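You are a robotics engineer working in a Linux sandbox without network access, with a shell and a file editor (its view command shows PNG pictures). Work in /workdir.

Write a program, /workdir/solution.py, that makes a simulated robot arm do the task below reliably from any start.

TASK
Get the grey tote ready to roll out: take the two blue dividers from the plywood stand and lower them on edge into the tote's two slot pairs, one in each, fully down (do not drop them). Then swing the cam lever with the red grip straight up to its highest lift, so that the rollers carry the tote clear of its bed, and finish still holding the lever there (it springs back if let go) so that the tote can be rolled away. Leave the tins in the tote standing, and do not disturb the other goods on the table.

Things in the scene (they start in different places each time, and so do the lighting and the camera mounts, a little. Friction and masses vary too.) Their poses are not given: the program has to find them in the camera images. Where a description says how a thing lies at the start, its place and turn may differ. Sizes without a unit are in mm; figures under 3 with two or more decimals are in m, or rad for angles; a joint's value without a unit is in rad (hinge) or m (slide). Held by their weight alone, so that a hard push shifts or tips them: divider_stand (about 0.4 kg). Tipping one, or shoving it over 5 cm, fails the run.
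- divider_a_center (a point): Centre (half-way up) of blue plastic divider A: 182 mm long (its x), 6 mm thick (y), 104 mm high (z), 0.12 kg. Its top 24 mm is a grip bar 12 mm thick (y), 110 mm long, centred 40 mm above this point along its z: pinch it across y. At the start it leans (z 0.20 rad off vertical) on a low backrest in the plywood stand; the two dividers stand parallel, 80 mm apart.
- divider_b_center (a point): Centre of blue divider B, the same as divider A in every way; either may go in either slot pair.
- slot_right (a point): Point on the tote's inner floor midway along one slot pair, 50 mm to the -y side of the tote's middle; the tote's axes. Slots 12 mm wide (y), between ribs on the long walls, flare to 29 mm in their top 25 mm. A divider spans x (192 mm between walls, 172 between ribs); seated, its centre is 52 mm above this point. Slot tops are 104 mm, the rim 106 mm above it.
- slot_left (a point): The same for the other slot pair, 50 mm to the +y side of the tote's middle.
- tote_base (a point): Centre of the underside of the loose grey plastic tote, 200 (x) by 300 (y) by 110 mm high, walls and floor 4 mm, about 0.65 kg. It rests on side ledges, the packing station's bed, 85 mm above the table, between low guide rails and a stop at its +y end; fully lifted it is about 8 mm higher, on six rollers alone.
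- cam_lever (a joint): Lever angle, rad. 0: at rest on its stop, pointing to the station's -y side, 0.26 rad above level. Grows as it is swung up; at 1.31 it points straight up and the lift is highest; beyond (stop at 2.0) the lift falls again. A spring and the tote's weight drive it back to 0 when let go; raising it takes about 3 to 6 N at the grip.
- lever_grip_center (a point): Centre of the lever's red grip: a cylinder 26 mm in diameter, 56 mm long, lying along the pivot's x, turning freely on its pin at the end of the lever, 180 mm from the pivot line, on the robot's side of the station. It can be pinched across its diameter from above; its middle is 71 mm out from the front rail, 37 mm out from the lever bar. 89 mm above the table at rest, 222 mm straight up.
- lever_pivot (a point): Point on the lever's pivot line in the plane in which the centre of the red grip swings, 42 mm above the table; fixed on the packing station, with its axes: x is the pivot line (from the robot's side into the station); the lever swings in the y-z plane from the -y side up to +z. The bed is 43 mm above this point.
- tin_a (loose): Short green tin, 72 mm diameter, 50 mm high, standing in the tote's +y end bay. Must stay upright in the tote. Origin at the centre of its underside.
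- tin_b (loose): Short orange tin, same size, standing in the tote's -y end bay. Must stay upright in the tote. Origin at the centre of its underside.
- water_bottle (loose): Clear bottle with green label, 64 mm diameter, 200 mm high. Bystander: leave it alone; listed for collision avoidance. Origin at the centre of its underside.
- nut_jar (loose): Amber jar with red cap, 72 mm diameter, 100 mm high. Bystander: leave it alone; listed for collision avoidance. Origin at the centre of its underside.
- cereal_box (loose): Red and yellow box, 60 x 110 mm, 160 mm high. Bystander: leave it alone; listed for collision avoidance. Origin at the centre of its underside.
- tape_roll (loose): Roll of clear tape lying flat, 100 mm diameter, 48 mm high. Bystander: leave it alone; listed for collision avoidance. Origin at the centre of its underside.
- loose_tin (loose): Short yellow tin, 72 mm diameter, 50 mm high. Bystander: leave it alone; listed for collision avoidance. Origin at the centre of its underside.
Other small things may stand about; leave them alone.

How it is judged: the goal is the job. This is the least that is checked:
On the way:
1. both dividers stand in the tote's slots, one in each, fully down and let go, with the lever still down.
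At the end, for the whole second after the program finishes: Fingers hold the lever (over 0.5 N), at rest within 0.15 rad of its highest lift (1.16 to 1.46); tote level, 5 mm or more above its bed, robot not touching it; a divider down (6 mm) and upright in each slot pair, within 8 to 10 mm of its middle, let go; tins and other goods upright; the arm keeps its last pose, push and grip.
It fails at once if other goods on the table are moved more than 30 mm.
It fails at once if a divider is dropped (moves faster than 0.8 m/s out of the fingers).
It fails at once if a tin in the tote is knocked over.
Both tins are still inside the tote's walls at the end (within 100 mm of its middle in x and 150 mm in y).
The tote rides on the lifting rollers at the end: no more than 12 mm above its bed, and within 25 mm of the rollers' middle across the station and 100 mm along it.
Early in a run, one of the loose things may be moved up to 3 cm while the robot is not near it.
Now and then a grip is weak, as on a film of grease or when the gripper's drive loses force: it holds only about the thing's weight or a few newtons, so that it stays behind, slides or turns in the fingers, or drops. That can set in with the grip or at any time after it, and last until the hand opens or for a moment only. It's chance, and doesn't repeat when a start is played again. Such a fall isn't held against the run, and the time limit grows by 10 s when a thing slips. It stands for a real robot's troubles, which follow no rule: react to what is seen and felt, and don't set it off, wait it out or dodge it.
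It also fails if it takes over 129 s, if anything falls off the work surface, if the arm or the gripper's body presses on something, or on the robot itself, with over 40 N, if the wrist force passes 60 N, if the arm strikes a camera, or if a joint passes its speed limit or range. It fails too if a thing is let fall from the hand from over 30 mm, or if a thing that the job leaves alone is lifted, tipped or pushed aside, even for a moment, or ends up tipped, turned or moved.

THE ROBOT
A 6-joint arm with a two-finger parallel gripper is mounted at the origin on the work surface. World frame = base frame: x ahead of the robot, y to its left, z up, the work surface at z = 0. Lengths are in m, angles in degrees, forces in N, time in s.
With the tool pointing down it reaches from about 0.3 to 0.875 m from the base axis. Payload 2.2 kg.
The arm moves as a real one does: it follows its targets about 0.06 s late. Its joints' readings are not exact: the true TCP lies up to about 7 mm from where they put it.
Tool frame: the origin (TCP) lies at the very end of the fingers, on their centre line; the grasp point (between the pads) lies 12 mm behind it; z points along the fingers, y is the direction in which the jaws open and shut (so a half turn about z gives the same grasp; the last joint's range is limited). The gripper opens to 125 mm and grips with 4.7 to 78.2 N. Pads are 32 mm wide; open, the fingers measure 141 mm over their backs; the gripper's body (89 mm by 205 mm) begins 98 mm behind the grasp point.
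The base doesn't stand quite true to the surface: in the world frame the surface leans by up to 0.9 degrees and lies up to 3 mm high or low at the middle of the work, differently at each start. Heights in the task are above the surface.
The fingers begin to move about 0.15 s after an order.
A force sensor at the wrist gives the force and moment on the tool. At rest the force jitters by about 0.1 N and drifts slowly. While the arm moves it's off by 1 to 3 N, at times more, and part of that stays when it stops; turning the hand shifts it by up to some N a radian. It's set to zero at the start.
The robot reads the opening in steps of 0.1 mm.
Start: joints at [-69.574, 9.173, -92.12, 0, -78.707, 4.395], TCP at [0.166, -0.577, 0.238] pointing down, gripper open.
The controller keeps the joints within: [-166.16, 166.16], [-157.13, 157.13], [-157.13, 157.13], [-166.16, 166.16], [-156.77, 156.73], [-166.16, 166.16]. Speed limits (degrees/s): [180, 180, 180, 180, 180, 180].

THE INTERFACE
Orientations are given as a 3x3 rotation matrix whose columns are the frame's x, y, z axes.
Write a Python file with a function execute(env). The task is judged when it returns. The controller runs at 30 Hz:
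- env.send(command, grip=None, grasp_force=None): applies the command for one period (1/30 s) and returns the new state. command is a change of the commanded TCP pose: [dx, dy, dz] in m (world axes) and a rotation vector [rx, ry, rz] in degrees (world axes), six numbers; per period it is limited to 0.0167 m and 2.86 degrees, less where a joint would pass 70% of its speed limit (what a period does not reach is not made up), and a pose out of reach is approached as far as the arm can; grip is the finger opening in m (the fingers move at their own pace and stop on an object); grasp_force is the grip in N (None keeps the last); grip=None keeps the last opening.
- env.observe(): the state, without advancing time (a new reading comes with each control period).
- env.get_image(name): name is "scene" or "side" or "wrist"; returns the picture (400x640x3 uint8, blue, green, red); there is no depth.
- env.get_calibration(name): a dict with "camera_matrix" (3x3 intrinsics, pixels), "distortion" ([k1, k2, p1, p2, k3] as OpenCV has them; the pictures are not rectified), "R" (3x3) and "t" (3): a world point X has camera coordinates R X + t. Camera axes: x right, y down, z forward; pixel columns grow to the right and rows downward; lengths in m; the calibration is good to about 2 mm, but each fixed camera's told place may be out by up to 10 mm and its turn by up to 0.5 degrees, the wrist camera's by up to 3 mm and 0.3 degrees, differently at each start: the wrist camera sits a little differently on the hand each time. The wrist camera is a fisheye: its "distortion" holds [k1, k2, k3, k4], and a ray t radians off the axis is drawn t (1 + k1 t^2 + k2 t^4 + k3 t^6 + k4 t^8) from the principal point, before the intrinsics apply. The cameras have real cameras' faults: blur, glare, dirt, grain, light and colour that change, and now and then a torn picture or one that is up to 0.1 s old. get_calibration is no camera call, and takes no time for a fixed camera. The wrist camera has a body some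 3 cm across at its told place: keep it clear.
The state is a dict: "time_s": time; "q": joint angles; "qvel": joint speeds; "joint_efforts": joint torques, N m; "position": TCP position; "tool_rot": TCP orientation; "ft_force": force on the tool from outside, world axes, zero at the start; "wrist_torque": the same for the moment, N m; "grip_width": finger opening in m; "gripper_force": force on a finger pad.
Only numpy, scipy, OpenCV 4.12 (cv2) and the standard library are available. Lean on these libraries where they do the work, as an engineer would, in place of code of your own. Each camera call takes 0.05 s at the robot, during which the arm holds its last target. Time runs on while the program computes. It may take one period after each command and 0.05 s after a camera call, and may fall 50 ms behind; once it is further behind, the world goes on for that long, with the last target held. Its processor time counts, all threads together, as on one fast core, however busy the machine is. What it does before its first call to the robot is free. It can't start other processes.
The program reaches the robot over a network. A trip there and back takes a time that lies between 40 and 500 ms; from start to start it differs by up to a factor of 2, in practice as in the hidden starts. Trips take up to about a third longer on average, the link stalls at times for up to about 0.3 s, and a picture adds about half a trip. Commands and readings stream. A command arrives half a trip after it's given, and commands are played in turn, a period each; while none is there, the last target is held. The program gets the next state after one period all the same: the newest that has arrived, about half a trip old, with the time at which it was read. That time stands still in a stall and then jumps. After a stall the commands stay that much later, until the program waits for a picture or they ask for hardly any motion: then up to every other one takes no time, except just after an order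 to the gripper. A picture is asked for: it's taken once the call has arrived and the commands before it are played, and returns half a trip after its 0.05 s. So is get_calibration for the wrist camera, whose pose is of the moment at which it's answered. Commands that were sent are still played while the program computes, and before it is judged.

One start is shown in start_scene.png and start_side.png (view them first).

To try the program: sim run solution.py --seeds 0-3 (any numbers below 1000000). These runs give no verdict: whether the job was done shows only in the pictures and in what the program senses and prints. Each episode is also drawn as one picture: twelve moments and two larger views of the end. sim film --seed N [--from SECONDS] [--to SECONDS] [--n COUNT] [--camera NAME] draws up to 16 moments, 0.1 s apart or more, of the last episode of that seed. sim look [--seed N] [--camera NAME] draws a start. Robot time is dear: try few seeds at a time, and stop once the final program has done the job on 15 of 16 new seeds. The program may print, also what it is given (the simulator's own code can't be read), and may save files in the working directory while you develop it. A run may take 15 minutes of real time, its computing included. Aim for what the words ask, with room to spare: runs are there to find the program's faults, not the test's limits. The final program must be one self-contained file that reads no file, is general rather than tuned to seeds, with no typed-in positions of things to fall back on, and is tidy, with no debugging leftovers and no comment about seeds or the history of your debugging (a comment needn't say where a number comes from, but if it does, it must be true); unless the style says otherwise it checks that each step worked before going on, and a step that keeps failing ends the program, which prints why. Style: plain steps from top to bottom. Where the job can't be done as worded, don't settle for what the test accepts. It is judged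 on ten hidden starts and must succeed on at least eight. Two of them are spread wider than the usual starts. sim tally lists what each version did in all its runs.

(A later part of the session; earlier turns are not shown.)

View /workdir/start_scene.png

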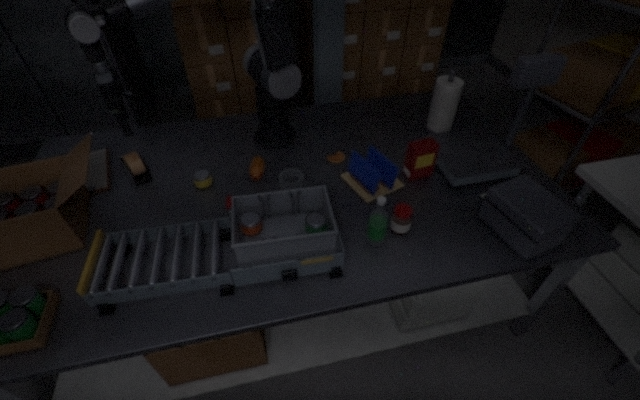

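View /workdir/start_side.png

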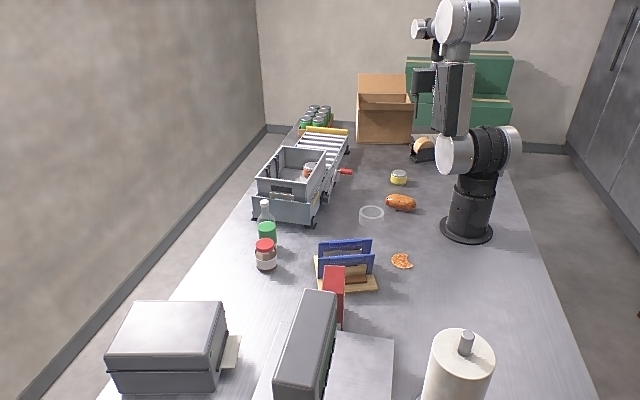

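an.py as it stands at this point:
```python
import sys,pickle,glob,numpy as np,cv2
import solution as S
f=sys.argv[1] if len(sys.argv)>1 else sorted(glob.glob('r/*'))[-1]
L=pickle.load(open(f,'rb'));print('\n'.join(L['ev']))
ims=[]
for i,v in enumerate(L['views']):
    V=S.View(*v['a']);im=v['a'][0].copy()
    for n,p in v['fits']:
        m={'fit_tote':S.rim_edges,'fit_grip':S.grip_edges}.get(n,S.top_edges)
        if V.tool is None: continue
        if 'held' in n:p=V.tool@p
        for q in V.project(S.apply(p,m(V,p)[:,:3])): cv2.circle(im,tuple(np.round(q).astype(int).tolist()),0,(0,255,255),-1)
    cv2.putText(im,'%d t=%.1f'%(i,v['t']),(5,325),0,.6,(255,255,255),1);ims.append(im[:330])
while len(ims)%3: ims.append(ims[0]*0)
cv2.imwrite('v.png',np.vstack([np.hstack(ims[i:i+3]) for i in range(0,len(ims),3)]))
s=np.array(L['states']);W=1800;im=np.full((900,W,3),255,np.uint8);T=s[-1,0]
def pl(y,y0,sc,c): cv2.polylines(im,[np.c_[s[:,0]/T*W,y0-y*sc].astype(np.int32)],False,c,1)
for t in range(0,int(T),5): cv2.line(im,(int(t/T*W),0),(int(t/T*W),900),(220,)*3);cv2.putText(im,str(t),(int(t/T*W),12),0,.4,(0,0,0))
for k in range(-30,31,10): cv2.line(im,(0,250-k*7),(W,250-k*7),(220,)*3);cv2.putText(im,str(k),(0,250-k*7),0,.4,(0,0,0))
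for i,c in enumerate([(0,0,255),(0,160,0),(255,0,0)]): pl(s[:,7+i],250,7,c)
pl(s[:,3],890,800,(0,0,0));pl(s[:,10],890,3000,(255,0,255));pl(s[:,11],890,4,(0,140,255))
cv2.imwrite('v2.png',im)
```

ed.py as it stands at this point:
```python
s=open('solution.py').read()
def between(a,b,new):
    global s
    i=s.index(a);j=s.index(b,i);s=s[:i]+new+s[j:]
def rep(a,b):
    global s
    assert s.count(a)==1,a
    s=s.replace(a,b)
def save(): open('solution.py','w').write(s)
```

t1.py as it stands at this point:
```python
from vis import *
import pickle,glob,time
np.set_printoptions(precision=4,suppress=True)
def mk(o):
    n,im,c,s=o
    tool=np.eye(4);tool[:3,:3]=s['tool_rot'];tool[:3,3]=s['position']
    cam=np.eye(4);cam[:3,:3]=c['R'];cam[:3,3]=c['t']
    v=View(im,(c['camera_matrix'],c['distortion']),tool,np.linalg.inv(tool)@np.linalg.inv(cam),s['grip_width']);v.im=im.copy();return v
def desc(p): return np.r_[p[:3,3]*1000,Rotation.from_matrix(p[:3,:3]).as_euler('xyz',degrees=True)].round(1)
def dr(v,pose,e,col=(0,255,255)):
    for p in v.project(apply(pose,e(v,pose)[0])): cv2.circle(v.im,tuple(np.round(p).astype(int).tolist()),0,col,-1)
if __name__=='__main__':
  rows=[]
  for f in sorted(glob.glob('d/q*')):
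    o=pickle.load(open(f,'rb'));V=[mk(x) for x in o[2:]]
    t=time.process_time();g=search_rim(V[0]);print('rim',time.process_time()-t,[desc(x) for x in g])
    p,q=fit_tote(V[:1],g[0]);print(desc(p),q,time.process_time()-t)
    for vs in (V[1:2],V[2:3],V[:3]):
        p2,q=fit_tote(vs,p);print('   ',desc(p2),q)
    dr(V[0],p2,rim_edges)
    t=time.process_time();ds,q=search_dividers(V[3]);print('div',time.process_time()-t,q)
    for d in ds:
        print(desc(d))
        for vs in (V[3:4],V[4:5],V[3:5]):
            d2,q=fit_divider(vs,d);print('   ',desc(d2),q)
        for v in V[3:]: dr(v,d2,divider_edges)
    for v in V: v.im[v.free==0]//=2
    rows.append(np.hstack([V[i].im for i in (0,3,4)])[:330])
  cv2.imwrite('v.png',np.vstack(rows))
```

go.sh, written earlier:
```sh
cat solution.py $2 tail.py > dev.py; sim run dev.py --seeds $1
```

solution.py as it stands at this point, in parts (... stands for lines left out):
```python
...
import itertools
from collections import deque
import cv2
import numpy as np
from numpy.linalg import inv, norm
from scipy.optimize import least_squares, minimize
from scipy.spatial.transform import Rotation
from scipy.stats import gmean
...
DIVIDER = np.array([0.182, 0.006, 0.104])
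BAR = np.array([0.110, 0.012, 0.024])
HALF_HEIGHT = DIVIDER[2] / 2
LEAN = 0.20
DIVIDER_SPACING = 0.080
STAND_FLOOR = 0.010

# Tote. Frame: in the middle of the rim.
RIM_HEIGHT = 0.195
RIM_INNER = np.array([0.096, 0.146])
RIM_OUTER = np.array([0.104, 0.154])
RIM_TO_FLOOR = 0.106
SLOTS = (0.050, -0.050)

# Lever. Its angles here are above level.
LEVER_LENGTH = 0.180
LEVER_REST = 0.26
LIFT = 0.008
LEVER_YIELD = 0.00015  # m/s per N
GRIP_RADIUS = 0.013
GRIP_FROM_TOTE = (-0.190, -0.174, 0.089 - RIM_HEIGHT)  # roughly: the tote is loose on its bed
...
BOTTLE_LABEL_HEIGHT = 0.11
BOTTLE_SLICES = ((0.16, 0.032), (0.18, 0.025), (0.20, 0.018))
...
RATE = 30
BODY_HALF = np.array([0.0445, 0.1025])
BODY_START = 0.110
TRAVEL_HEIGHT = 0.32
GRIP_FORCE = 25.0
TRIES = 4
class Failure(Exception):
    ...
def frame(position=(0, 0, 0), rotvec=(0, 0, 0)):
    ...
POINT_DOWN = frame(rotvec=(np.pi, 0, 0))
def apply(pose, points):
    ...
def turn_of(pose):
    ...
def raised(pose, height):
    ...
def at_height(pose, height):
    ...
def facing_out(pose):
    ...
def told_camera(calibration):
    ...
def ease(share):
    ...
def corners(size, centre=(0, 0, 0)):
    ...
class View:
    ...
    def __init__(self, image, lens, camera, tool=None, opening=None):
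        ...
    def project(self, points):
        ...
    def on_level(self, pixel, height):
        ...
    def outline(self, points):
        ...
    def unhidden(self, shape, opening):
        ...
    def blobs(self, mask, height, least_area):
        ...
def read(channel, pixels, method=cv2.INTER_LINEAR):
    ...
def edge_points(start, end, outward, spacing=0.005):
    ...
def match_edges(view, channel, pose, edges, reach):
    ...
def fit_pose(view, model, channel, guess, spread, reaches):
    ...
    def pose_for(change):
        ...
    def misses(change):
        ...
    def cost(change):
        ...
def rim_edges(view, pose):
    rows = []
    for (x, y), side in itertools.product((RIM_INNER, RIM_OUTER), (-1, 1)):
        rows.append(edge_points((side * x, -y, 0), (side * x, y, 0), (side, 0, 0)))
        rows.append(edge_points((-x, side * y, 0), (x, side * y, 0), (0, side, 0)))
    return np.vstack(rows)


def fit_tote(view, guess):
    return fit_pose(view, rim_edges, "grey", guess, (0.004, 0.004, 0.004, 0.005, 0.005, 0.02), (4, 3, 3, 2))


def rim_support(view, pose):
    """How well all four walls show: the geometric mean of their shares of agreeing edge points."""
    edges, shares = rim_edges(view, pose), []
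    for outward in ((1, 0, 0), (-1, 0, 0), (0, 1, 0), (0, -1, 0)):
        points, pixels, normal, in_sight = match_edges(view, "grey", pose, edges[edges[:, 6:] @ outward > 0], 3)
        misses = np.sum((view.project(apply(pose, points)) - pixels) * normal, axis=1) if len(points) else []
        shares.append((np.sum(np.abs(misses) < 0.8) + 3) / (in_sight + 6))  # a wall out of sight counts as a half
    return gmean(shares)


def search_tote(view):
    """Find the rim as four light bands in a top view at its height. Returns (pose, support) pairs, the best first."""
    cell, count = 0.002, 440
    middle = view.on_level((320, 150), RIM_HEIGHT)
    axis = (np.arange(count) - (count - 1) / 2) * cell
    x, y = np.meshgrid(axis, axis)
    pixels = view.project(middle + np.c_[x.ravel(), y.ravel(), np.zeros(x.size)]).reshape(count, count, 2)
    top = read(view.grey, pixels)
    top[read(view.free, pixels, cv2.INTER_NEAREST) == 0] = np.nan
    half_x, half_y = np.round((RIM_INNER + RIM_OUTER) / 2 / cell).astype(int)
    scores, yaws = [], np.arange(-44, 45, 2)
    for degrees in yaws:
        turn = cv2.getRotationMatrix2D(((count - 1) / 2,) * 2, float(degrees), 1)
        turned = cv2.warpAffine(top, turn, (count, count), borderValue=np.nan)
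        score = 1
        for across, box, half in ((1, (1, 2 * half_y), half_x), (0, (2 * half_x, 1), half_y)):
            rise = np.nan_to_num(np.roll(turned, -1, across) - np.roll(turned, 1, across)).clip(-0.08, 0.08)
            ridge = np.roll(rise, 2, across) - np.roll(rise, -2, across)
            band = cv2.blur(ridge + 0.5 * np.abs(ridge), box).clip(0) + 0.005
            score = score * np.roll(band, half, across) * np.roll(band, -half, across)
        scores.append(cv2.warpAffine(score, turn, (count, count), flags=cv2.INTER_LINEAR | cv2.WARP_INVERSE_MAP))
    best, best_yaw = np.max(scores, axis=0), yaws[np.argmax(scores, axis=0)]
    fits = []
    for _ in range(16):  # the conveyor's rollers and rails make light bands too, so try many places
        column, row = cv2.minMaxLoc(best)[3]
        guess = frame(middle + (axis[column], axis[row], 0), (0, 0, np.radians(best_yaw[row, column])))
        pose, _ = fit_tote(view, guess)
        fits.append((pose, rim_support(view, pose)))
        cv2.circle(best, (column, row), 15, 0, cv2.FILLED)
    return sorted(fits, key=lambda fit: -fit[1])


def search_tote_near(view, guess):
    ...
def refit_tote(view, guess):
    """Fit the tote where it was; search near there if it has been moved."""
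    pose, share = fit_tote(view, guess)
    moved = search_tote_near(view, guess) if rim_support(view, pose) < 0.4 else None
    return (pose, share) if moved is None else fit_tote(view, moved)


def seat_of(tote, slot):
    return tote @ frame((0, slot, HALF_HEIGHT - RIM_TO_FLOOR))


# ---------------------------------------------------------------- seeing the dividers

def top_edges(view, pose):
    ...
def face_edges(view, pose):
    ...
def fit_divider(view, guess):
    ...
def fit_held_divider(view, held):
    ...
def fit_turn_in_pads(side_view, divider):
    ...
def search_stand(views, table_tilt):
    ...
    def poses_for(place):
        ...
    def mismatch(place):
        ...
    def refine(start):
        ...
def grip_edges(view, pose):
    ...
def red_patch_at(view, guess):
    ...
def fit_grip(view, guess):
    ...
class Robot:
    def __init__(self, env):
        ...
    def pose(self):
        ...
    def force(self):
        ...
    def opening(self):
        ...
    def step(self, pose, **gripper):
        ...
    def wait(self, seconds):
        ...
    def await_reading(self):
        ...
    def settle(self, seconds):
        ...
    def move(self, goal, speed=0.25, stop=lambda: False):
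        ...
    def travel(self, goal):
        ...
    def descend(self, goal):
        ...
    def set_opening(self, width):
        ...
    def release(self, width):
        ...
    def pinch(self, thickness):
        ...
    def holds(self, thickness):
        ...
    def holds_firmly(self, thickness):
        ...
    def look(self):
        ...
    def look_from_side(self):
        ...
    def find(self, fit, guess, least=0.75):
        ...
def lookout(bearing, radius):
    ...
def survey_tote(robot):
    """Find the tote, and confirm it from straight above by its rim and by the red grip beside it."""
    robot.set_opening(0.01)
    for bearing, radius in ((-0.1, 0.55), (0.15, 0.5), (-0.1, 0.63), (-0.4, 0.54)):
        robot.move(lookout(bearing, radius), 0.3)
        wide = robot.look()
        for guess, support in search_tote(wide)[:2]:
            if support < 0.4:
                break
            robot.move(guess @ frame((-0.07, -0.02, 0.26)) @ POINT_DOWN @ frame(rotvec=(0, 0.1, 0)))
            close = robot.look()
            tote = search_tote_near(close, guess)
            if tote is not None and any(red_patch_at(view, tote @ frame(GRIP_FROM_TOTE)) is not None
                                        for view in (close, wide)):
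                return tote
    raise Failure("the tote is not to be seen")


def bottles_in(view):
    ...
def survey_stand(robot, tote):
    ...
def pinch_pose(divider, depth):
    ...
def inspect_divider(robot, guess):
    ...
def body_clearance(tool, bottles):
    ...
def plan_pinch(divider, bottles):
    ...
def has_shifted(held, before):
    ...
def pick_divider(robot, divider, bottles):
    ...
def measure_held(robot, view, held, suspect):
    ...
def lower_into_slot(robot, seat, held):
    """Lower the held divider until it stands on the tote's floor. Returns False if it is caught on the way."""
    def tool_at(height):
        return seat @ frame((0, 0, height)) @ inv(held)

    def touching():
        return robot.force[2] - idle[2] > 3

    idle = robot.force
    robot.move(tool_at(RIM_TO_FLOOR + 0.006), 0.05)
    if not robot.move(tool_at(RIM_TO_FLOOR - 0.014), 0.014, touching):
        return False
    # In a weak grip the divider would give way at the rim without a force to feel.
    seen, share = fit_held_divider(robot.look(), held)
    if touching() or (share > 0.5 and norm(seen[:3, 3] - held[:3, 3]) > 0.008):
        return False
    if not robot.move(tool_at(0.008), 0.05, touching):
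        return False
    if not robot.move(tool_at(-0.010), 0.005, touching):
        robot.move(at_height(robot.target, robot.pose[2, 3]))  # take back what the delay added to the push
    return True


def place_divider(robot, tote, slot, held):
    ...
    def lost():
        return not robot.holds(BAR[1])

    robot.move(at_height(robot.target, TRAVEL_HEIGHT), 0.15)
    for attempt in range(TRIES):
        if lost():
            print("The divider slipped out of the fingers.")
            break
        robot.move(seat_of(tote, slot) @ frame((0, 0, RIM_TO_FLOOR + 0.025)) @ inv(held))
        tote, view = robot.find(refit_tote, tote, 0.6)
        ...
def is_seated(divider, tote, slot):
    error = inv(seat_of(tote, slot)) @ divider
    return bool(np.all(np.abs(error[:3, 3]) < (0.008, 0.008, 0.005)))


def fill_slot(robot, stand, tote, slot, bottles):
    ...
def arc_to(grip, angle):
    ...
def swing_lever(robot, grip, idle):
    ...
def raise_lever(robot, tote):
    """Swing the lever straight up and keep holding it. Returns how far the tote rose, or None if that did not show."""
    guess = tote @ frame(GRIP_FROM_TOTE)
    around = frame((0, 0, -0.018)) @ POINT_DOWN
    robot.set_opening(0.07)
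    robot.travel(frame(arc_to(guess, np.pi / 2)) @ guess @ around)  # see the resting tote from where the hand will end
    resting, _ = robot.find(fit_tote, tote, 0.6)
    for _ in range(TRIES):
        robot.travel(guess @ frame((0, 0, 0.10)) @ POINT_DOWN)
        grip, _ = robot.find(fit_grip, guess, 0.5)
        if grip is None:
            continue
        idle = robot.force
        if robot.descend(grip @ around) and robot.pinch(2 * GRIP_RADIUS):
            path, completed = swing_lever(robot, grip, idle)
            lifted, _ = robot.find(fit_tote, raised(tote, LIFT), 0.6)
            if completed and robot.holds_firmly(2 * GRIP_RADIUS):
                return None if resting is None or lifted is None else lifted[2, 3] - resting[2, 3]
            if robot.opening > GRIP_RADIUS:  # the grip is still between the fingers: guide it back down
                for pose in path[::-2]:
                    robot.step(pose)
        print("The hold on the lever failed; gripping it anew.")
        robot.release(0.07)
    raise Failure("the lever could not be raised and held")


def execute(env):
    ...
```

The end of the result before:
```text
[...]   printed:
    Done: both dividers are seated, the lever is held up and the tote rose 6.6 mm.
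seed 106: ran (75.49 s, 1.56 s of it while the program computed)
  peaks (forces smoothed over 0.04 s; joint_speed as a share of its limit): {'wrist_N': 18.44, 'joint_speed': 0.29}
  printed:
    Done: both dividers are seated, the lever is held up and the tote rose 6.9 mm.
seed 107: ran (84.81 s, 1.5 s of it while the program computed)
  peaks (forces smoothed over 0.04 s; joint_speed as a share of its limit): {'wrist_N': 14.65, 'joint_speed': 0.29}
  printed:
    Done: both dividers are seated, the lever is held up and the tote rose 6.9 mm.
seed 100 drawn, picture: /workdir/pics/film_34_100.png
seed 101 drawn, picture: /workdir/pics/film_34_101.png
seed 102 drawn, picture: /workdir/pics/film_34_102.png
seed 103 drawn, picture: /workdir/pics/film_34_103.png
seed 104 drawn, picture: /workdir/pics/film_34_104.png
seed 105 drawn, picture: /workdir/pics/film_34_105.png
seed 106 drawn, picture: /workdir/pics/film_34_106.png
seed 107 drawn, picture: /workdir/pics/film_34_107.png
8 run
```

```bash
cd /workdir; sh go.sh 101,102 | tee o.txt; for f in $(grep -o 'r/.*pkl' o.txt); do python3 an.py $f | awk '!(($2=="v0" || $2=="v1") && $3=="fit_tote:")' | grep -v clearance; echo; done
```

View /workdir/v.png

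```text
seed 101: ran (72.41 s, 1.67 s of it while the program computed)
  peaks (forces smoothed over 0.04 s; joint_speed as a share of its limit): {'wrist_N': 20.61, 'joint_speed': 0.31}
  printed:
    Done: both dividers are seated, the lever is held up and the tote rose 7.0 mm.
    r/22122306.pkl
seed 102: ran (85.96 s, 2.12 s of it while the program computed)
  peaks (forces smoothed over 0.04 s; joint_speed as a share of its limit): {'wrist_N': 10.28, 'joint_speed': 0.3}
  printed:
    Stopped: the divider could not be seated.
    r/22124243.pkl
seed 101 drawn, picture: /workdir/pics/film_36_101.png
seed 102 drawn, picture: /workdir/pics/film_36_102.png
2 run
  4.6 v0 search_tote: 656.6 7.6 189.1 -0.2 -0.2 4.1 | 0.931 | 664.8 -335.6 189.9 -1.6 0.4 4.1 | 0.533
  7.0 v1 search_tote: 657.1 7.5 190.0 -0.1 -0.3 4.2 | 0.955 | 660.2 -36.9 192.8 -0.5 0.7 4.0 | 0.534
 11.3 v3 search_stand: 494.0 387.1 61.0 -11.5 -0.3 -4.8 | 500.7 466.8 60.9 -11.5 -0.3 -4.8 | 0.947
 14.1 v4 fit_divider: 499.0 387.7 54.9 -11.5 -0.4 -5.4 | 0.992
 14.1 v4 plan_pinch: 499.3 392.5 78.4 168.5 -0.4 -5.4 | 0.040 | 0.0 -0.0 24.0 -180.0 0.0 0.0
 18.6 v5 fit_held_divider: 0.2 0.6 26.0 -180.0 -0.0 -0.2 | 1.000
 18.6 v5 pick_divider: 0.2 0.0 26.0 -180.0 -0.0 -0.2
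 22.7 v6 fit_tote: 658.6 6.7 190.4 -0.2 -0.5 4.1 | 0.952
 22.7 v6 fit_held_divider: 0.2 0.2 24.9 180.0 0.0 -0.2 | 0.923
 25.5 v7 fit_held_divider: 0.2 0.3 24.2 180.0 0.0 -0.3 | 0.923
 29.8 v7 lower_into_slot: True
 32.7 v8 fit_divider: 655.0 56.7 135.6 -0.2 -0.5 4.0 | 1.000
 32.7 v8 fit_tote: 657.7 6.9 190.1 -0.3 -0.5 4.1 | 0.982
 32.7 v8 is_seated: True
 36.2 v9 fit_divider: 503.6 468.2 54.1 -11.5 -0.4 -5.4 | 0.952
 36.2 v9 plan_pinch: 503.9 473.0 77.6 168.5 -0.4 -5.4 | 0.040 | 0.0 -0.0 24.0 180.0 0.0 -0.0
 40.9 v10 fit_held_divider: 0.3 0.2 24.3 -180.0 0.0 -0.3 | 1.000
 40.9 v10 pick_divider: 0.3 0.0 24.3 -180.0 0.0 -0.3
 45.6 v11 fit_tote: 657.1 7.1 190.5 -0.2 -0.5 4.1 | 0.955
 45.6 v11 fit_held_divider: 0.4 0.1 23.4 180.0 0.0 -0.4 | 0.904
 48.5 v12 fit_held_divider: 0.3 0.1 24.3 180.0 0.0 -0.5 | 0.981
 52.5 v12 lower_into_slot: True
 55.4 v13 fit_divider: 661.0 -43.7 137.1 -0.2 -0.4 3.9 | 1.000
 55.4 v13 fit_tote: 656.6 7.2 190.2 -0.1 -0.4 4.1 | 0.988
 55.4 v13 is_seated: True
 58.1 v14 fit_tote: 658.0 9.2 190.7 -0.2 -0.5 4.1 | 0.875
 61.3 v15 fit_grip: 480.7 -188.8 83.3 -0.2 -0.5 3.8 | 1.000
 69.6 v15 swing_lever: True
 70.7 v16 fit_tote: 657.6 9.1 197.6 -0.2 -0.5 4.1 | 0.917

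  4.5 v0 search_tote: 653.9 8.3 184.5 0.3 0.5 -1.6 | 0.913 | 634.9 -289.5 194.7 0.7 0.1 -1.7 | 0.553
  6.7 v1 search_tote: 630.3 -377.5 189.0 -0.3 0.4 -2.0 | 0.559 | 632.3 -329.4 189.3 -0.5 0.6 -2.4 | 0.534
 10.7 v3 search_stand: 477.9 332.7 61.1 -11.8 0.8 15.1 | 457.0 409.9 60.7 -11.8 0.8 15.1 | 0.878
 13.2 v4 fit_divider: 487.1 331.3 55.6 -11.8 0.7 14.4 | 1.000
 13.2 v4 plan_pinch: 486.1 336.2 79.1 168.2 0.7 14.4 | 0.040 | 0.0 -0.0 24.0 -180.0 0.0 0.0
 17.6 v5 fit_held_divider: 0.5 0.3 24.4 -180.0 -0.0 -0.3 | 1.000
 17.6 v5 pick_divider: 0.5 0.0 24.4 -180.0 -0.0 -0.3
 21.4 v6 fit_tote: 654.2 6.6 193.1 -0.7 0.3 -1.6 | 0.869
 21.4 v6 fit_held_divider: 0.5 0.1 24.4 -180.0 0.0 -0.4 | 1.000
 24.2 v7 fit_held_divider: 0.5 0.1 24.3 -180.0 0.0 -0.4 | 1.000
 29.6 v7 lower_into_slot: True
 32.2 v8 fit_divider: 655.0 54.8 130.5 -0.7 0.4 -1.8 | 1.000
 32.2 v8 fit_tote: 652.7 7.6 191.6 -1.7 -0.1 -2.0 | 0.873
 32.2 v8 is_seated: False
 32.2 v8 plan_pinch: 655.1 55.0 154.5 179.3 0.4 -1.8 | 0.040 | 0.0 0.0 24.0 -180.0 0.0 0.0
 36.6 v9 fit_held_divider: 1.2 -0.0 24.2 180.0 0.0 -0.2 | 1.000
 36.6 v9 pick_divider: 1.2 0.0 24.2 180.0 0.0 -0.2
 38.9 v10 fit_tote: 654.4 6.5 192.2 -0.7 0.3 -1.6 | 0.818
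 39.0 v10 fit_held_divider: 1.2 0.1 24.9 180.0 0.0 -0.4 | 1.000
 41.6 v11 fit_held_divider: 1.1 0.1 25.3 180.0 0.0 -0.4 | 1.000
 46.9 v11 lower_into_slot: True
 49.5 v12 fit_divider: 654.9 55.0 131.1 -0.7 0.4 -1.9 | 1.000
 49.6 v12 fit_tote: 653.1 7.4 192.0 -1.7 -0.1 -2.0 | 0.857
 49.6 v12 is_seated: False
 49.6 v12 plan_pinch: 655.1 55.3 155.1 179.3 0.4 -1.9 | 0.040 | 0.0 0.0 24.0 -180.0 0.0 0.0
 54.0 v13 fit_held_divider: 0.9 0.0 24.8 180.0 0.0 -0.2 | 1.000
 54.0 v13 pick_divider: 0.9 0.0 24.8 180.0 0.0 -0.2
 56.3 v14 fit_tote: 654.6 6.6 192.6 -0.6 0.4 -1.6 | 0.812
 56.4 v14 fit_held_divider: 0.9 0.1 25.9 180.0 0.0 -0.4 | 1.000
 59.0 v15 fit_held_divider: 0.9 0.2 26.4 180.0 0.0 -0.5 | 1.000
 64.2 v15 lower_into_slot: True
 66.9 v16 fit_divider: 655.2 56.2 130.9 -0.6 0.4 -1.9 | 1.000
 67.0 v16 fit_tote: 653.1 7.4 192.0 -1.6 -0.2 -2.0 | 0.859
 67.0 v16 is_seated: False
 67.0 v16 plan_pinch: 655.4 56.5 154.9 179.4 0.4 -1.9 | 0.040 | -0.0 0.0 24.0 -180.0 0.0 0.0
 71.4 v17 fit_held_divider: 0.8 -0.1 25.1 180.0 0.0 -0.3 | 1.000
 71.4 v17 pick_divider: 0.8 0.0 25.1 180.0 0.0 -0.3
 73.7 v18 fit_tote: 654.7 6.6 192.8 -0.6 0.4 -1.5 | 0.819
 73.7 v18 fit_held_divider: 0.9 0.1 26.1 180.0 0.0 -0.4 | 1.000
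 76.4 v19 fit_held_divider: 0.8 0.2 26.3 180.0 0.0 -0.5 | 1.000
 81.7 v19 lower_into_slot: True
 84.3 v20 fit_divider: 655.3 54.5 130.6 -0.6 0.4 -1.8 | 1.000
 84.4 v20 fit_tote: 653.3 7.2 192.3 -1.6 -0.2 -2.0 | 0.873
 84.4 v20 is_seated: False
```

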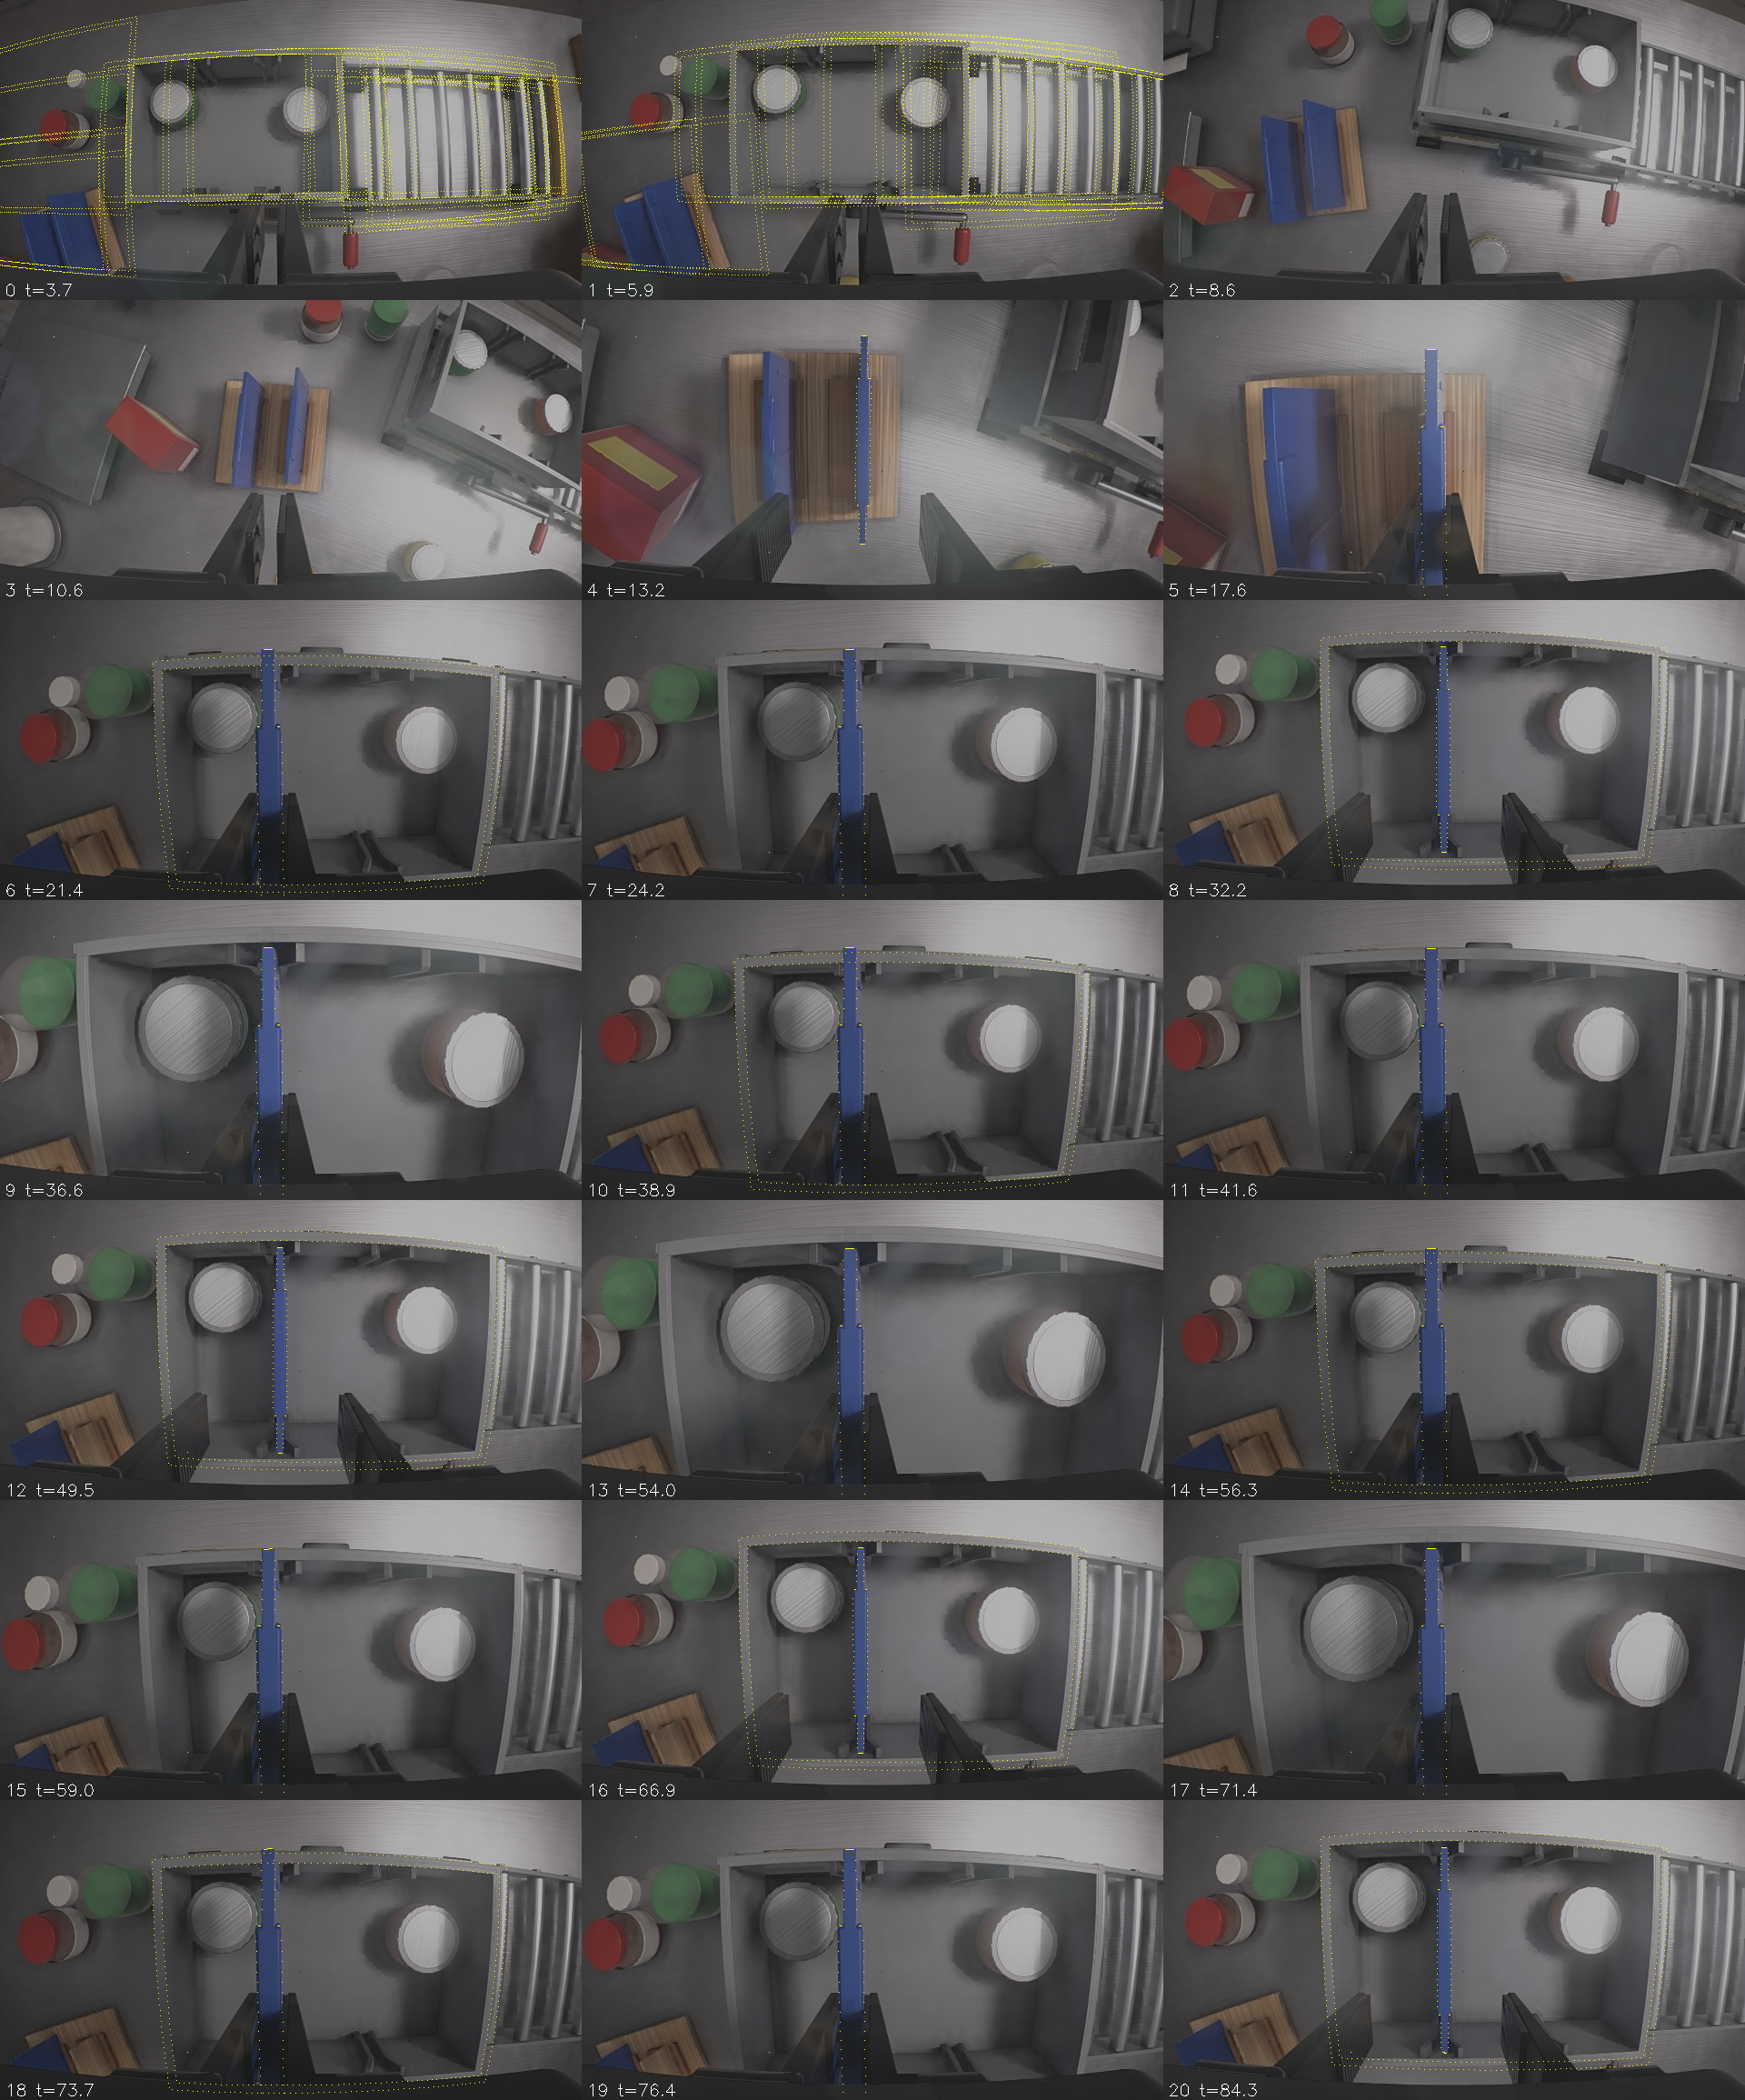

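```bash
cd /workdir; python3 - <<'E'
from ed import *
between("def fit_tote(view","def rim_support",'''def snap_rim(view, guess):
    """The nearest pose at which the rim lies on edges in the picture."""
    return fit_pose(view, rim_edges, "grey", guess, (0.004, 0.004, 0.004, 0.005, 0.005, 0.02), (4, 3, 3, 2))[0]


''')
rep('''def search_tote(view):''','''def fit_tote(view, guess):
    """The tote's pose near a guess, and its support.

    A wall's inner edge can snap to its outer one, so the fit also starts from poses with one wall a rim's width away.
    """
    shifts = [(0, 0, 0)] + [(0, y, z) for y in (-0.004, 0.004) for z in (-0.008, 0.008)]
    shifts += [(x, 0, 0) for x in (-0.007, 0.007)]
    poses = [snap_rim(view, guess @ frame(shift)) for shift in shifts]
    return max(((pose, rim_support(view, pose)) for pose in poses), key=lambda fit: fit[1])


def search_tote(view):''')
rep("        pose, _ = fit_tote(view, guess)\n        fits.append","        pose = snap_rim(view, guess)\n        fits.append")
between("    return sorted(fits, key=lambda fit: -fit[1])","def seat_of",'''    fits.sort(key=lambda fit: -fit[1])
    return sorted((fit_tote(view, pose) for pose, _ in fits[:3]), key=lambda fit: -fit[1])


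def refit_tote(view, guess):
    """Fit the tote where it was; search near there if it has been moved."""
    fits = [fit_tote(view, guess)]
    if fits[0][1] < 0.6:
        fits += [fit for fit in search_tote(view) if norm(fit[0][:3, 3] - guess[:3, 3]) < 0.06]
    return max(fits, key=lambda fit: fit[1])


''')
rep('''            tote = search_tote_near(close, guess)
            if tote is not None and any(red_patch_at(view, tote @ frame(GRIP_FROM_TOTE)) is not None
                                        for view in (close, wide)):
''','''            tote, support = refit_tote(close, guess)
            grip = tote @ frame(GRIP_FROM_TOTE)
            if support > RIM_SEEN and any(red_patch_at(view, grip) is not None for view in (close, wide)):
''')
rep("if support < 0.4:","if support < RIM_SEEN:")
rep("robot.find(refit_tote, tote, 0.6)","robot.find(refit_tote, tote, RIM_SEEN)")
rep("robot.find(fit_tote, tote, 0.6)","robot.find(fit_tote, tote, RIM_SEEN)")
rep("raised(tote, LIFT), 0.6)","raised(tote, LIFT), RIM_SEEN)")
rep("SLOTS = (0.050, -0.050)\n","SLOTS = (0.050, -0.050)\nRIM_SEEN = 0.4  # the least support in a picture for a pose of the rim\n")
rep("tool_at(-0.010), 0.005","tool_at(-0.014), 0.005")
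rep('''    error = inv(seat_of(tote, slot)) @ divider
    return bool(np.all(np.abs(error[:3, 3]) < (0.008, 0.008, 0.005)))''','''    x, y, height = apply(inv(seat_of(tote, slot)), divider[:3, 3])
    return abs(x) < 0.008 and abs(y) < 0.008 and height < 0.005''')
save()
E
cat > t11.py <<'E'
from solution import *
from t1 import desc
import pickle,glob,time
from multiprocessing import Pool
def one(f):
    rng=np.random.default_rng(0);L=pickle.load(open(f,'rb'));out=[]
    T,s0=search_tote(View(*L['views'][0]['a']))[0]
    for i,v in enumerate(L['views']):
        if i==0 or not any(n=='fit_tote' for n,p in v['fits']): continue
        V=View(*v['a']);t=time.time();p,s=fit_tote(V,T);dt=time.time()-t;d=(inv(T)@p)[:3,3]*1000
        bad=0
        for k in range(4):
            q,_=fit_tote(V,T@frame(rng.choice([-1,1],3)*(.002,.004,.007)));bad+=norm((inv(p)@q)[:3,3])>.003
        out.append('%d:(%.0f,%.0f,%.0f) s%.2f%s'%(i,*d,s,' BAD%d'%bad if bad else ''))
    return '%s s%.2f '%(f[2:10],s0)+' | '.join(out[:8])+(' dt%.2f'%dt if out else '')
fs=[f for f in sorted(glob.glob('r/*'))[1:] if '21965485' not in f and '22001354' not in f]
print('\n'.join(Pool(4).map(one,fs)))
E
python3 t11.py
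```

```text
21931436 s0.60 5:(1,0,1) s0.73 | 7:(1,0,1) s0.83 | 10:(0,1,2) s0.59 | 12:(-0,-0,2) s0.62 BAD3 dt0.20
21943422 s0.94 5:(2,-2,1) s0.78 BAD2 | 7:(1,-2,0) s0.91 | 10:(1,-2,2) s0.80 | 12:(0,-2,1) s0.92 dt0.18
21943510 s0.91 5:(2,-1,1) s0.71 BAD2 | 7:(1,-1,1) s0.86 | 10:(-0,-1,2) s0.76 | 12:(-1,-1,0) s0.92 dt0.21
21943547 s0.88 5:(1,-0,0) s0.72 | 7:(0,-0,-1) s0.91 | 10:(0,-0,1) s0.71 | 12:(-1,-1,-0) s0.92 dt0.19
21943935 s0.94 5:(2,-0,1) s0.76 BAD2 | 7:(-0,-4,11) s0.80 BAD4 | 10:(1,-0,2) s0.70 BAD2 | 12:(1,-1,1) s0.88 dt0.18
21966889 s0.91 5:(-1,-3,12) s0.74 BAD4 | 7:(-0,1,0) s0.88 | 10:(0,2,2) s0.76 | 12:(-1,1,0) s0.91 | 14:(-0,3,8) s0.70 BAD2 dt0.20
21967259 s0.94 5:(1,-4,1) s0.76 BAD2 | 7:(0,-3,0) s0.80 | 10:(-1,-4,1) s0.71 BAD2 | 12:(-1,-4,1) s0.87 | 14:(0,-2,8) s0.72 BAD4 dt0.20
21967856 s0.89 5:(1,-1,0) s0.77 | 7:(1,-1,0) s0.83 | 10:(0,-1,1) s0.81 | 12:(-0,-1,0) s0.89 | 14:(1,1,9) s0.65 BAD4 dt0.20
21974224 s0.79 5:(1,-0,1) s0.75 | 7:(-0,-0,0) s0.89 | 10:(-0,0,2) s0.77 | 12:(-1,0,1) s0.92 | 14:(-0,2,8) s0.75 BAD2 dt0.16
21975442 s0.93 5:(-5,-3,1) s0.70 BAD2 | 7:(2,-4,-1) s0.87 | 10:(2,-3,1) s0.78 BAD2 | 12:(2,-3,0) s0.91 | 14:(-1,-2,7) s0.68 BAD4 dt0.19
22005261 s0.92 1:(-1,1,1) s0.94 | 6:(1,3,3) s0.73 | 8:(-0,2,1) s0.92 | 11:(0,3,2) s0.71 | 13:(-1,3,1) s0.89 | 14:(1,-0,-4) s0.65 BAD2 | 16:(0,4,9) s0.69 BAD4 dt0.17
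22005382 s0.90 1:(-0,1,1) s0.92 | 6:(1,0,1) s0.78 | 9:(0,-1,0) s0.89 | 12:(0,-0,2) s0.78 | 15:(-1,-1,0) s0.91 | 16:(0,1,0) s0.73 | 18:(1,4,4) s0.62 BAD4 dt0.20
22005696 s0.94 1:(-1,0,0) s0.93 | 6:(1,-1,2) s0.71 | 8:(-0,-0,0) s0.88 | 11:(-0,-0,2) s0.78 | 13:(-1,-0,0) s0.94 | 14:(1,1,2) s0.73 BAD1 | 16:(0,1,8) s0.75 BAD4 dt0.16
22011366 s0.92 1:(-0,0,1) s0.93 | 6:(-0,-1,1) s0.79 | 8:(-1,-2,0) s0.92 | 11:(-1,-1,2) s0.80 | 13:(-2,-2,0) s0.92 | 14:(-1,-4,7) s0.76 BAD4 | 16:(-1,2,5) s0.67 BAD4 dt0.18
22019147 s0.96 1:(-1,-0,1) s0.95 | 6:(0,-1,1) s0.67 | 8:(-0,-1,0) s0.82 | 13:(0,-1,3) s0.72 | 15:(-1,-1,1) s0.90 | 16:(1,1,1) s0.70 BAD1 | 18:(0,1,8) s0.72 BAD4 dt0.18
22037669 s0.93 1:(0,1,1) s0.84 | 6:(2,1,2) s0.71 dt0.20
22050803 s0.93 1:(0,1,1) s0.82 | 6:(2,1,2) s0.70 | 7:(1,0,1) s0.66 | 10:(1,0,1) s0.86 | 13:(1,1,2) s0.68 | 14:(0,0,1) s0.67 | 17:(0,0,0) s0.85 | 18:(1,2,2) s0.71 BAD3 dt0.16
22122306 s0.93 1:(0,-0,1) s0.95 | 6:(2,-1,1) s0.76 | 8:(1,-1,1) s0.92 | 11:(1,-1,1) s0.75 | 13:(-0,-0,1) s0.90 | 14:(1,2,1) s0.71 BAD1 | 16:(1,2,8) s0.73 BAD4 dt0.18
22124243 s0.92 1:(-0,1,0) s0.94 | 6:(1,0,1) s0.74 | 8:(0,0,-0) s0.91 | 10:(-7,-0,1) s0.67 BAD4 | 12:(0,-0,0) s0.89 | 14:(-7,0,1) s0.66 BAD4 | 16:(0,-0,0) s0.88 | 18:(-7,0,1) s0.66 BAD4 dt0.21
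```

```bash
cd /workdir; python3 - <<'E'
from ed import *
between("def snap_rim","def rim_support","")
between("def fit_tote(view","def search_tote(view",'''def fit_tote(view, guess):
    """The nearest pose at which the rim lies on edges in the picture, and its support."""
    pose, _ = fit_pose(view, rim_edges, "grey", guess, (0.004, 0.004, 0.004, 0.005, 0.005, 0.02), (4, 3, 3, 2))
    return pose, rim_support(view, pose)


def fit_whole_tote(view, guess):
    """The same from a rougher guess, for pictures that show all four walls.

    A wall's inner edge can be taken for its outer one, so the fit also starts with each wall a rim's width away.
    """
    shifts = [(0, 0, 0), (-0.007, 0, 0), (0.007, 0, 0), *itertools.product([0], (-0.004, 0.004), (-0.008, 0.008))]
    return max((fit_tote(view, guess @ frame(shift)) for shift in shifts), key=lambda fit: fit[1])


''')
rep("        pose = snap_rim(view, guess)\n        fits.append((pose, rim_support(view, pose)))\n","        fits.append(fit_tote(view, guess))\n")
rep("sorted((fit_tote(view, pose) for","sorted((fit_whole_tote(view, pose) for")
rep("if fits[0][1] < 0.6:","if fits[0][1] < RIM_SEEN:")
rep("tote, support = refit_tote(close, guess)","tote, support = fit_whole_tote(close, guess)")
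save()
E
cat > t11.py <<'E'
from solution import *
import pickle,glob,time
from multiprocessing import Pool
def one(f):
    rng=np.random.default_rng(0);L=pickle.load(open(f,'rb'));out=[]
    T,s0=search_tote(View(*L['views'][0]['a']))[0];P=T
    for i,v in enumerate(L['views']):
        if i==0 or not any(n=='fit_tote' for n,p in v['fits']): continue
        V=View(*v['a']);last=i==len(L['views'])-1 and any('swing' in e for e in L['ev'])
        if i==1:
            P,s=fit_whole_tote(V,T);p=P
            bad=sum(norm((inv(p)@fit_whole_tote(V,T@frame(rng.choice([-1,1],3)*(.002,.003,.005)))[0])[:3,3])>.003 for k in range(4))
        else:
            p,s=fit_tote(V,raised(P,.008*last));bad=0
            if V.tool[2,3]<.3 and V.tool[2,3]>.28: P=p
        out.append('%d:(%.0f,%.0f,%.0f) s%.2f%s'%(i,*(inv(T)@p)[:3,3]*1000,s,' BAD%d'%bad if bad else ''))
    return '%s s%.2f '%(f[2:10],s0)+' | '.join(out[:9])
fs=[f for f in sorted(glob.glob('r/*'))[1:] if '21965485' not in f and '22001354' not in f]
print('\n'.join(Pool(4).map(one,fs)))
E
python3 t11.py
```

```text
21931436 s0.60 5:(1,0,1) s0.73 | 7:(1,0,1) s0.83 | 10:(0,1,2) s0.59 | 12:(-0,-0,2) s0.62
21943422 s0.94 5:(2,-2,1) s0.78 | 7:(1,-2,0) s0.92 | 10:(1,-2,2) s0.80 | 12:(0,-2,1) s0.92
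21943510 s0.91 5:(2,-1,1) s0.71 | 7:(1,-1,1) s0.86 | 10:(-0,-0,2) s0.76 | 12:(-1,-1,0) s0.92
21943547 s0.88 5:(1,-0,0) s0.72 | 7:(0,-0,-1) s0.91 | 10:(0,-0,1) s0.71 | 12:(-1,-1,-0) s0.91
21943935 s0.94 5:(2,-0,1) s0.76 | 7:(2,-0,0) s0.77 | 10:(1,-0,3) s0.70 | 12:(1,-1,1) s0.88
21966889 s0.91 5:(0,1,0) s0.72 | 7:(-0,1,0) s0.88 | 10:(0,1,1) s0.76 | 12:(-1,1,0) s0.91 | 14:(-0,2,8) s0.69
21967259 s0.94 5:(1,-4,1) s0.76 | 7:(-0,-4,0) s0.79 | 10:(-1,-4,1) s0.71 | 12:(-1,-4,1) s0.87 | 14:(0,-3,8) s0.72
21967856 s0.89 5:(1,-1,0) s0.77 | 7:(1,-1,0) s0.83 | 10:(0,-1,1) s0.81 | 12:(-0,-1,0) s0.89 | 14:(1,-1,7) s0.76
21974224 s0.79 5:(1,-0,1) s0.75 | 7:(-0,-0,0) s0.89 | 10:(-0,0,2) s0.77 | 12:(-1,0,1) s0.92 | 14:(-0,0,10) s0.64
21975442 s0.93 5:(3,-3,1) s0.67 | 7:(2,-4,-1) s0.87 | 10:(2,-3,1) s0.78 | 12:(2,-3,0) s0.91 | 14:(3,-3,6) s0.74
22005261 s0.92 1:(-1,1,1) s0.94 | 6:(1,3,3) s0.73 | 8:(-0,2,1) s0.92 | 11:(0,3,3) s0.71 | 13:(-1,3,1) s0.89 | 14:(0,4,2) s0.73 | 16:(0,4,9) s0.69
22005382 s0.90 1:(-0,1,1) s0.92 | 6:(1,-0,1) s0.77 | 9:(0,-1,0) s0.89 | 12:(1,-1,2) s0.78 | 15:(-1,-1,0) s0.92 | 16:(0,0,1) s0.74 | 18:(0,0,8) s0.72
22005696 s0.94 1:(-1,0,0) s0.93 | 6:(1,-1,2) s0.71 | 8:(-0,-0,0) s0.88 | 11:(-0,0,2) s0.79 | 13:(-1,-0,0) s0.94 | 14:(1,1,2) s0.74 | 16:(0,1,8) s0.74
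22011366 s0.92 1:(-0,0,1) s0.93 | 6:(-0,-2,1) s0.78 | 8:(-1,-2,0) s0.92 | 11:(-1,-1,2) s0.80 | 13:(-2,-2,0) s0.92 | 14:(-1,-1,2) s0.75 | 16:(-1,-1,9) s0.73
22019147 s0.96 1:(-1,-0,1) s0.95 | 6:(0,-1,1) s0.67 | 8:(-0,-1,0) s0.82 | 13:(0,-1,3) s0.72 | 15:(-1,-1,1) s0.90 | 16:(1,1,2) s0.70 | 18:(0,-0,10) s0.50
22037669 s0.93 1:(0,1,1) s0.84 | 6:(2,1,2) s0.71
22050803 s0.93 1:(0,1,1) s0.82 | 6:(2,1,2) s0.70 | 7:(1,0,1) s0.66 | 10:(1,0,1) s0.86 | 13:(1,1,2) s0.68 | 14:(0,0,1) s0.67 | 17:(0,0,0) s0.85 | 18:(1,2,2) s0.71 | 20:(1,-1,-1) s0.54
22122306 s0.93 1:(0,-0,1) s0.95 | 6:(2,-1,1) s0.77 | 8:(1,-1,1) s0.92 | 11:(1,-0,1) s0.75 | 13:(-0,-0,1) s0.90 | 14:(1,1,1) s0.71 | 16:(1,1,8) s0.73
22124243 s0.92 1:(-0,1,0) s0.94 | 6:(1,0,1) s0.74 | 8:(0,0,-0) s0.90 | 10:(1,-0,1) s0.66 | 12:(0,-0,0) s0.88 | 14:(1,0,1) s0.65 | 16:(0,-0,0) s0.88 | 18:(1,0,1) s0.65 | 20:(1,-0,0) s0.90
```

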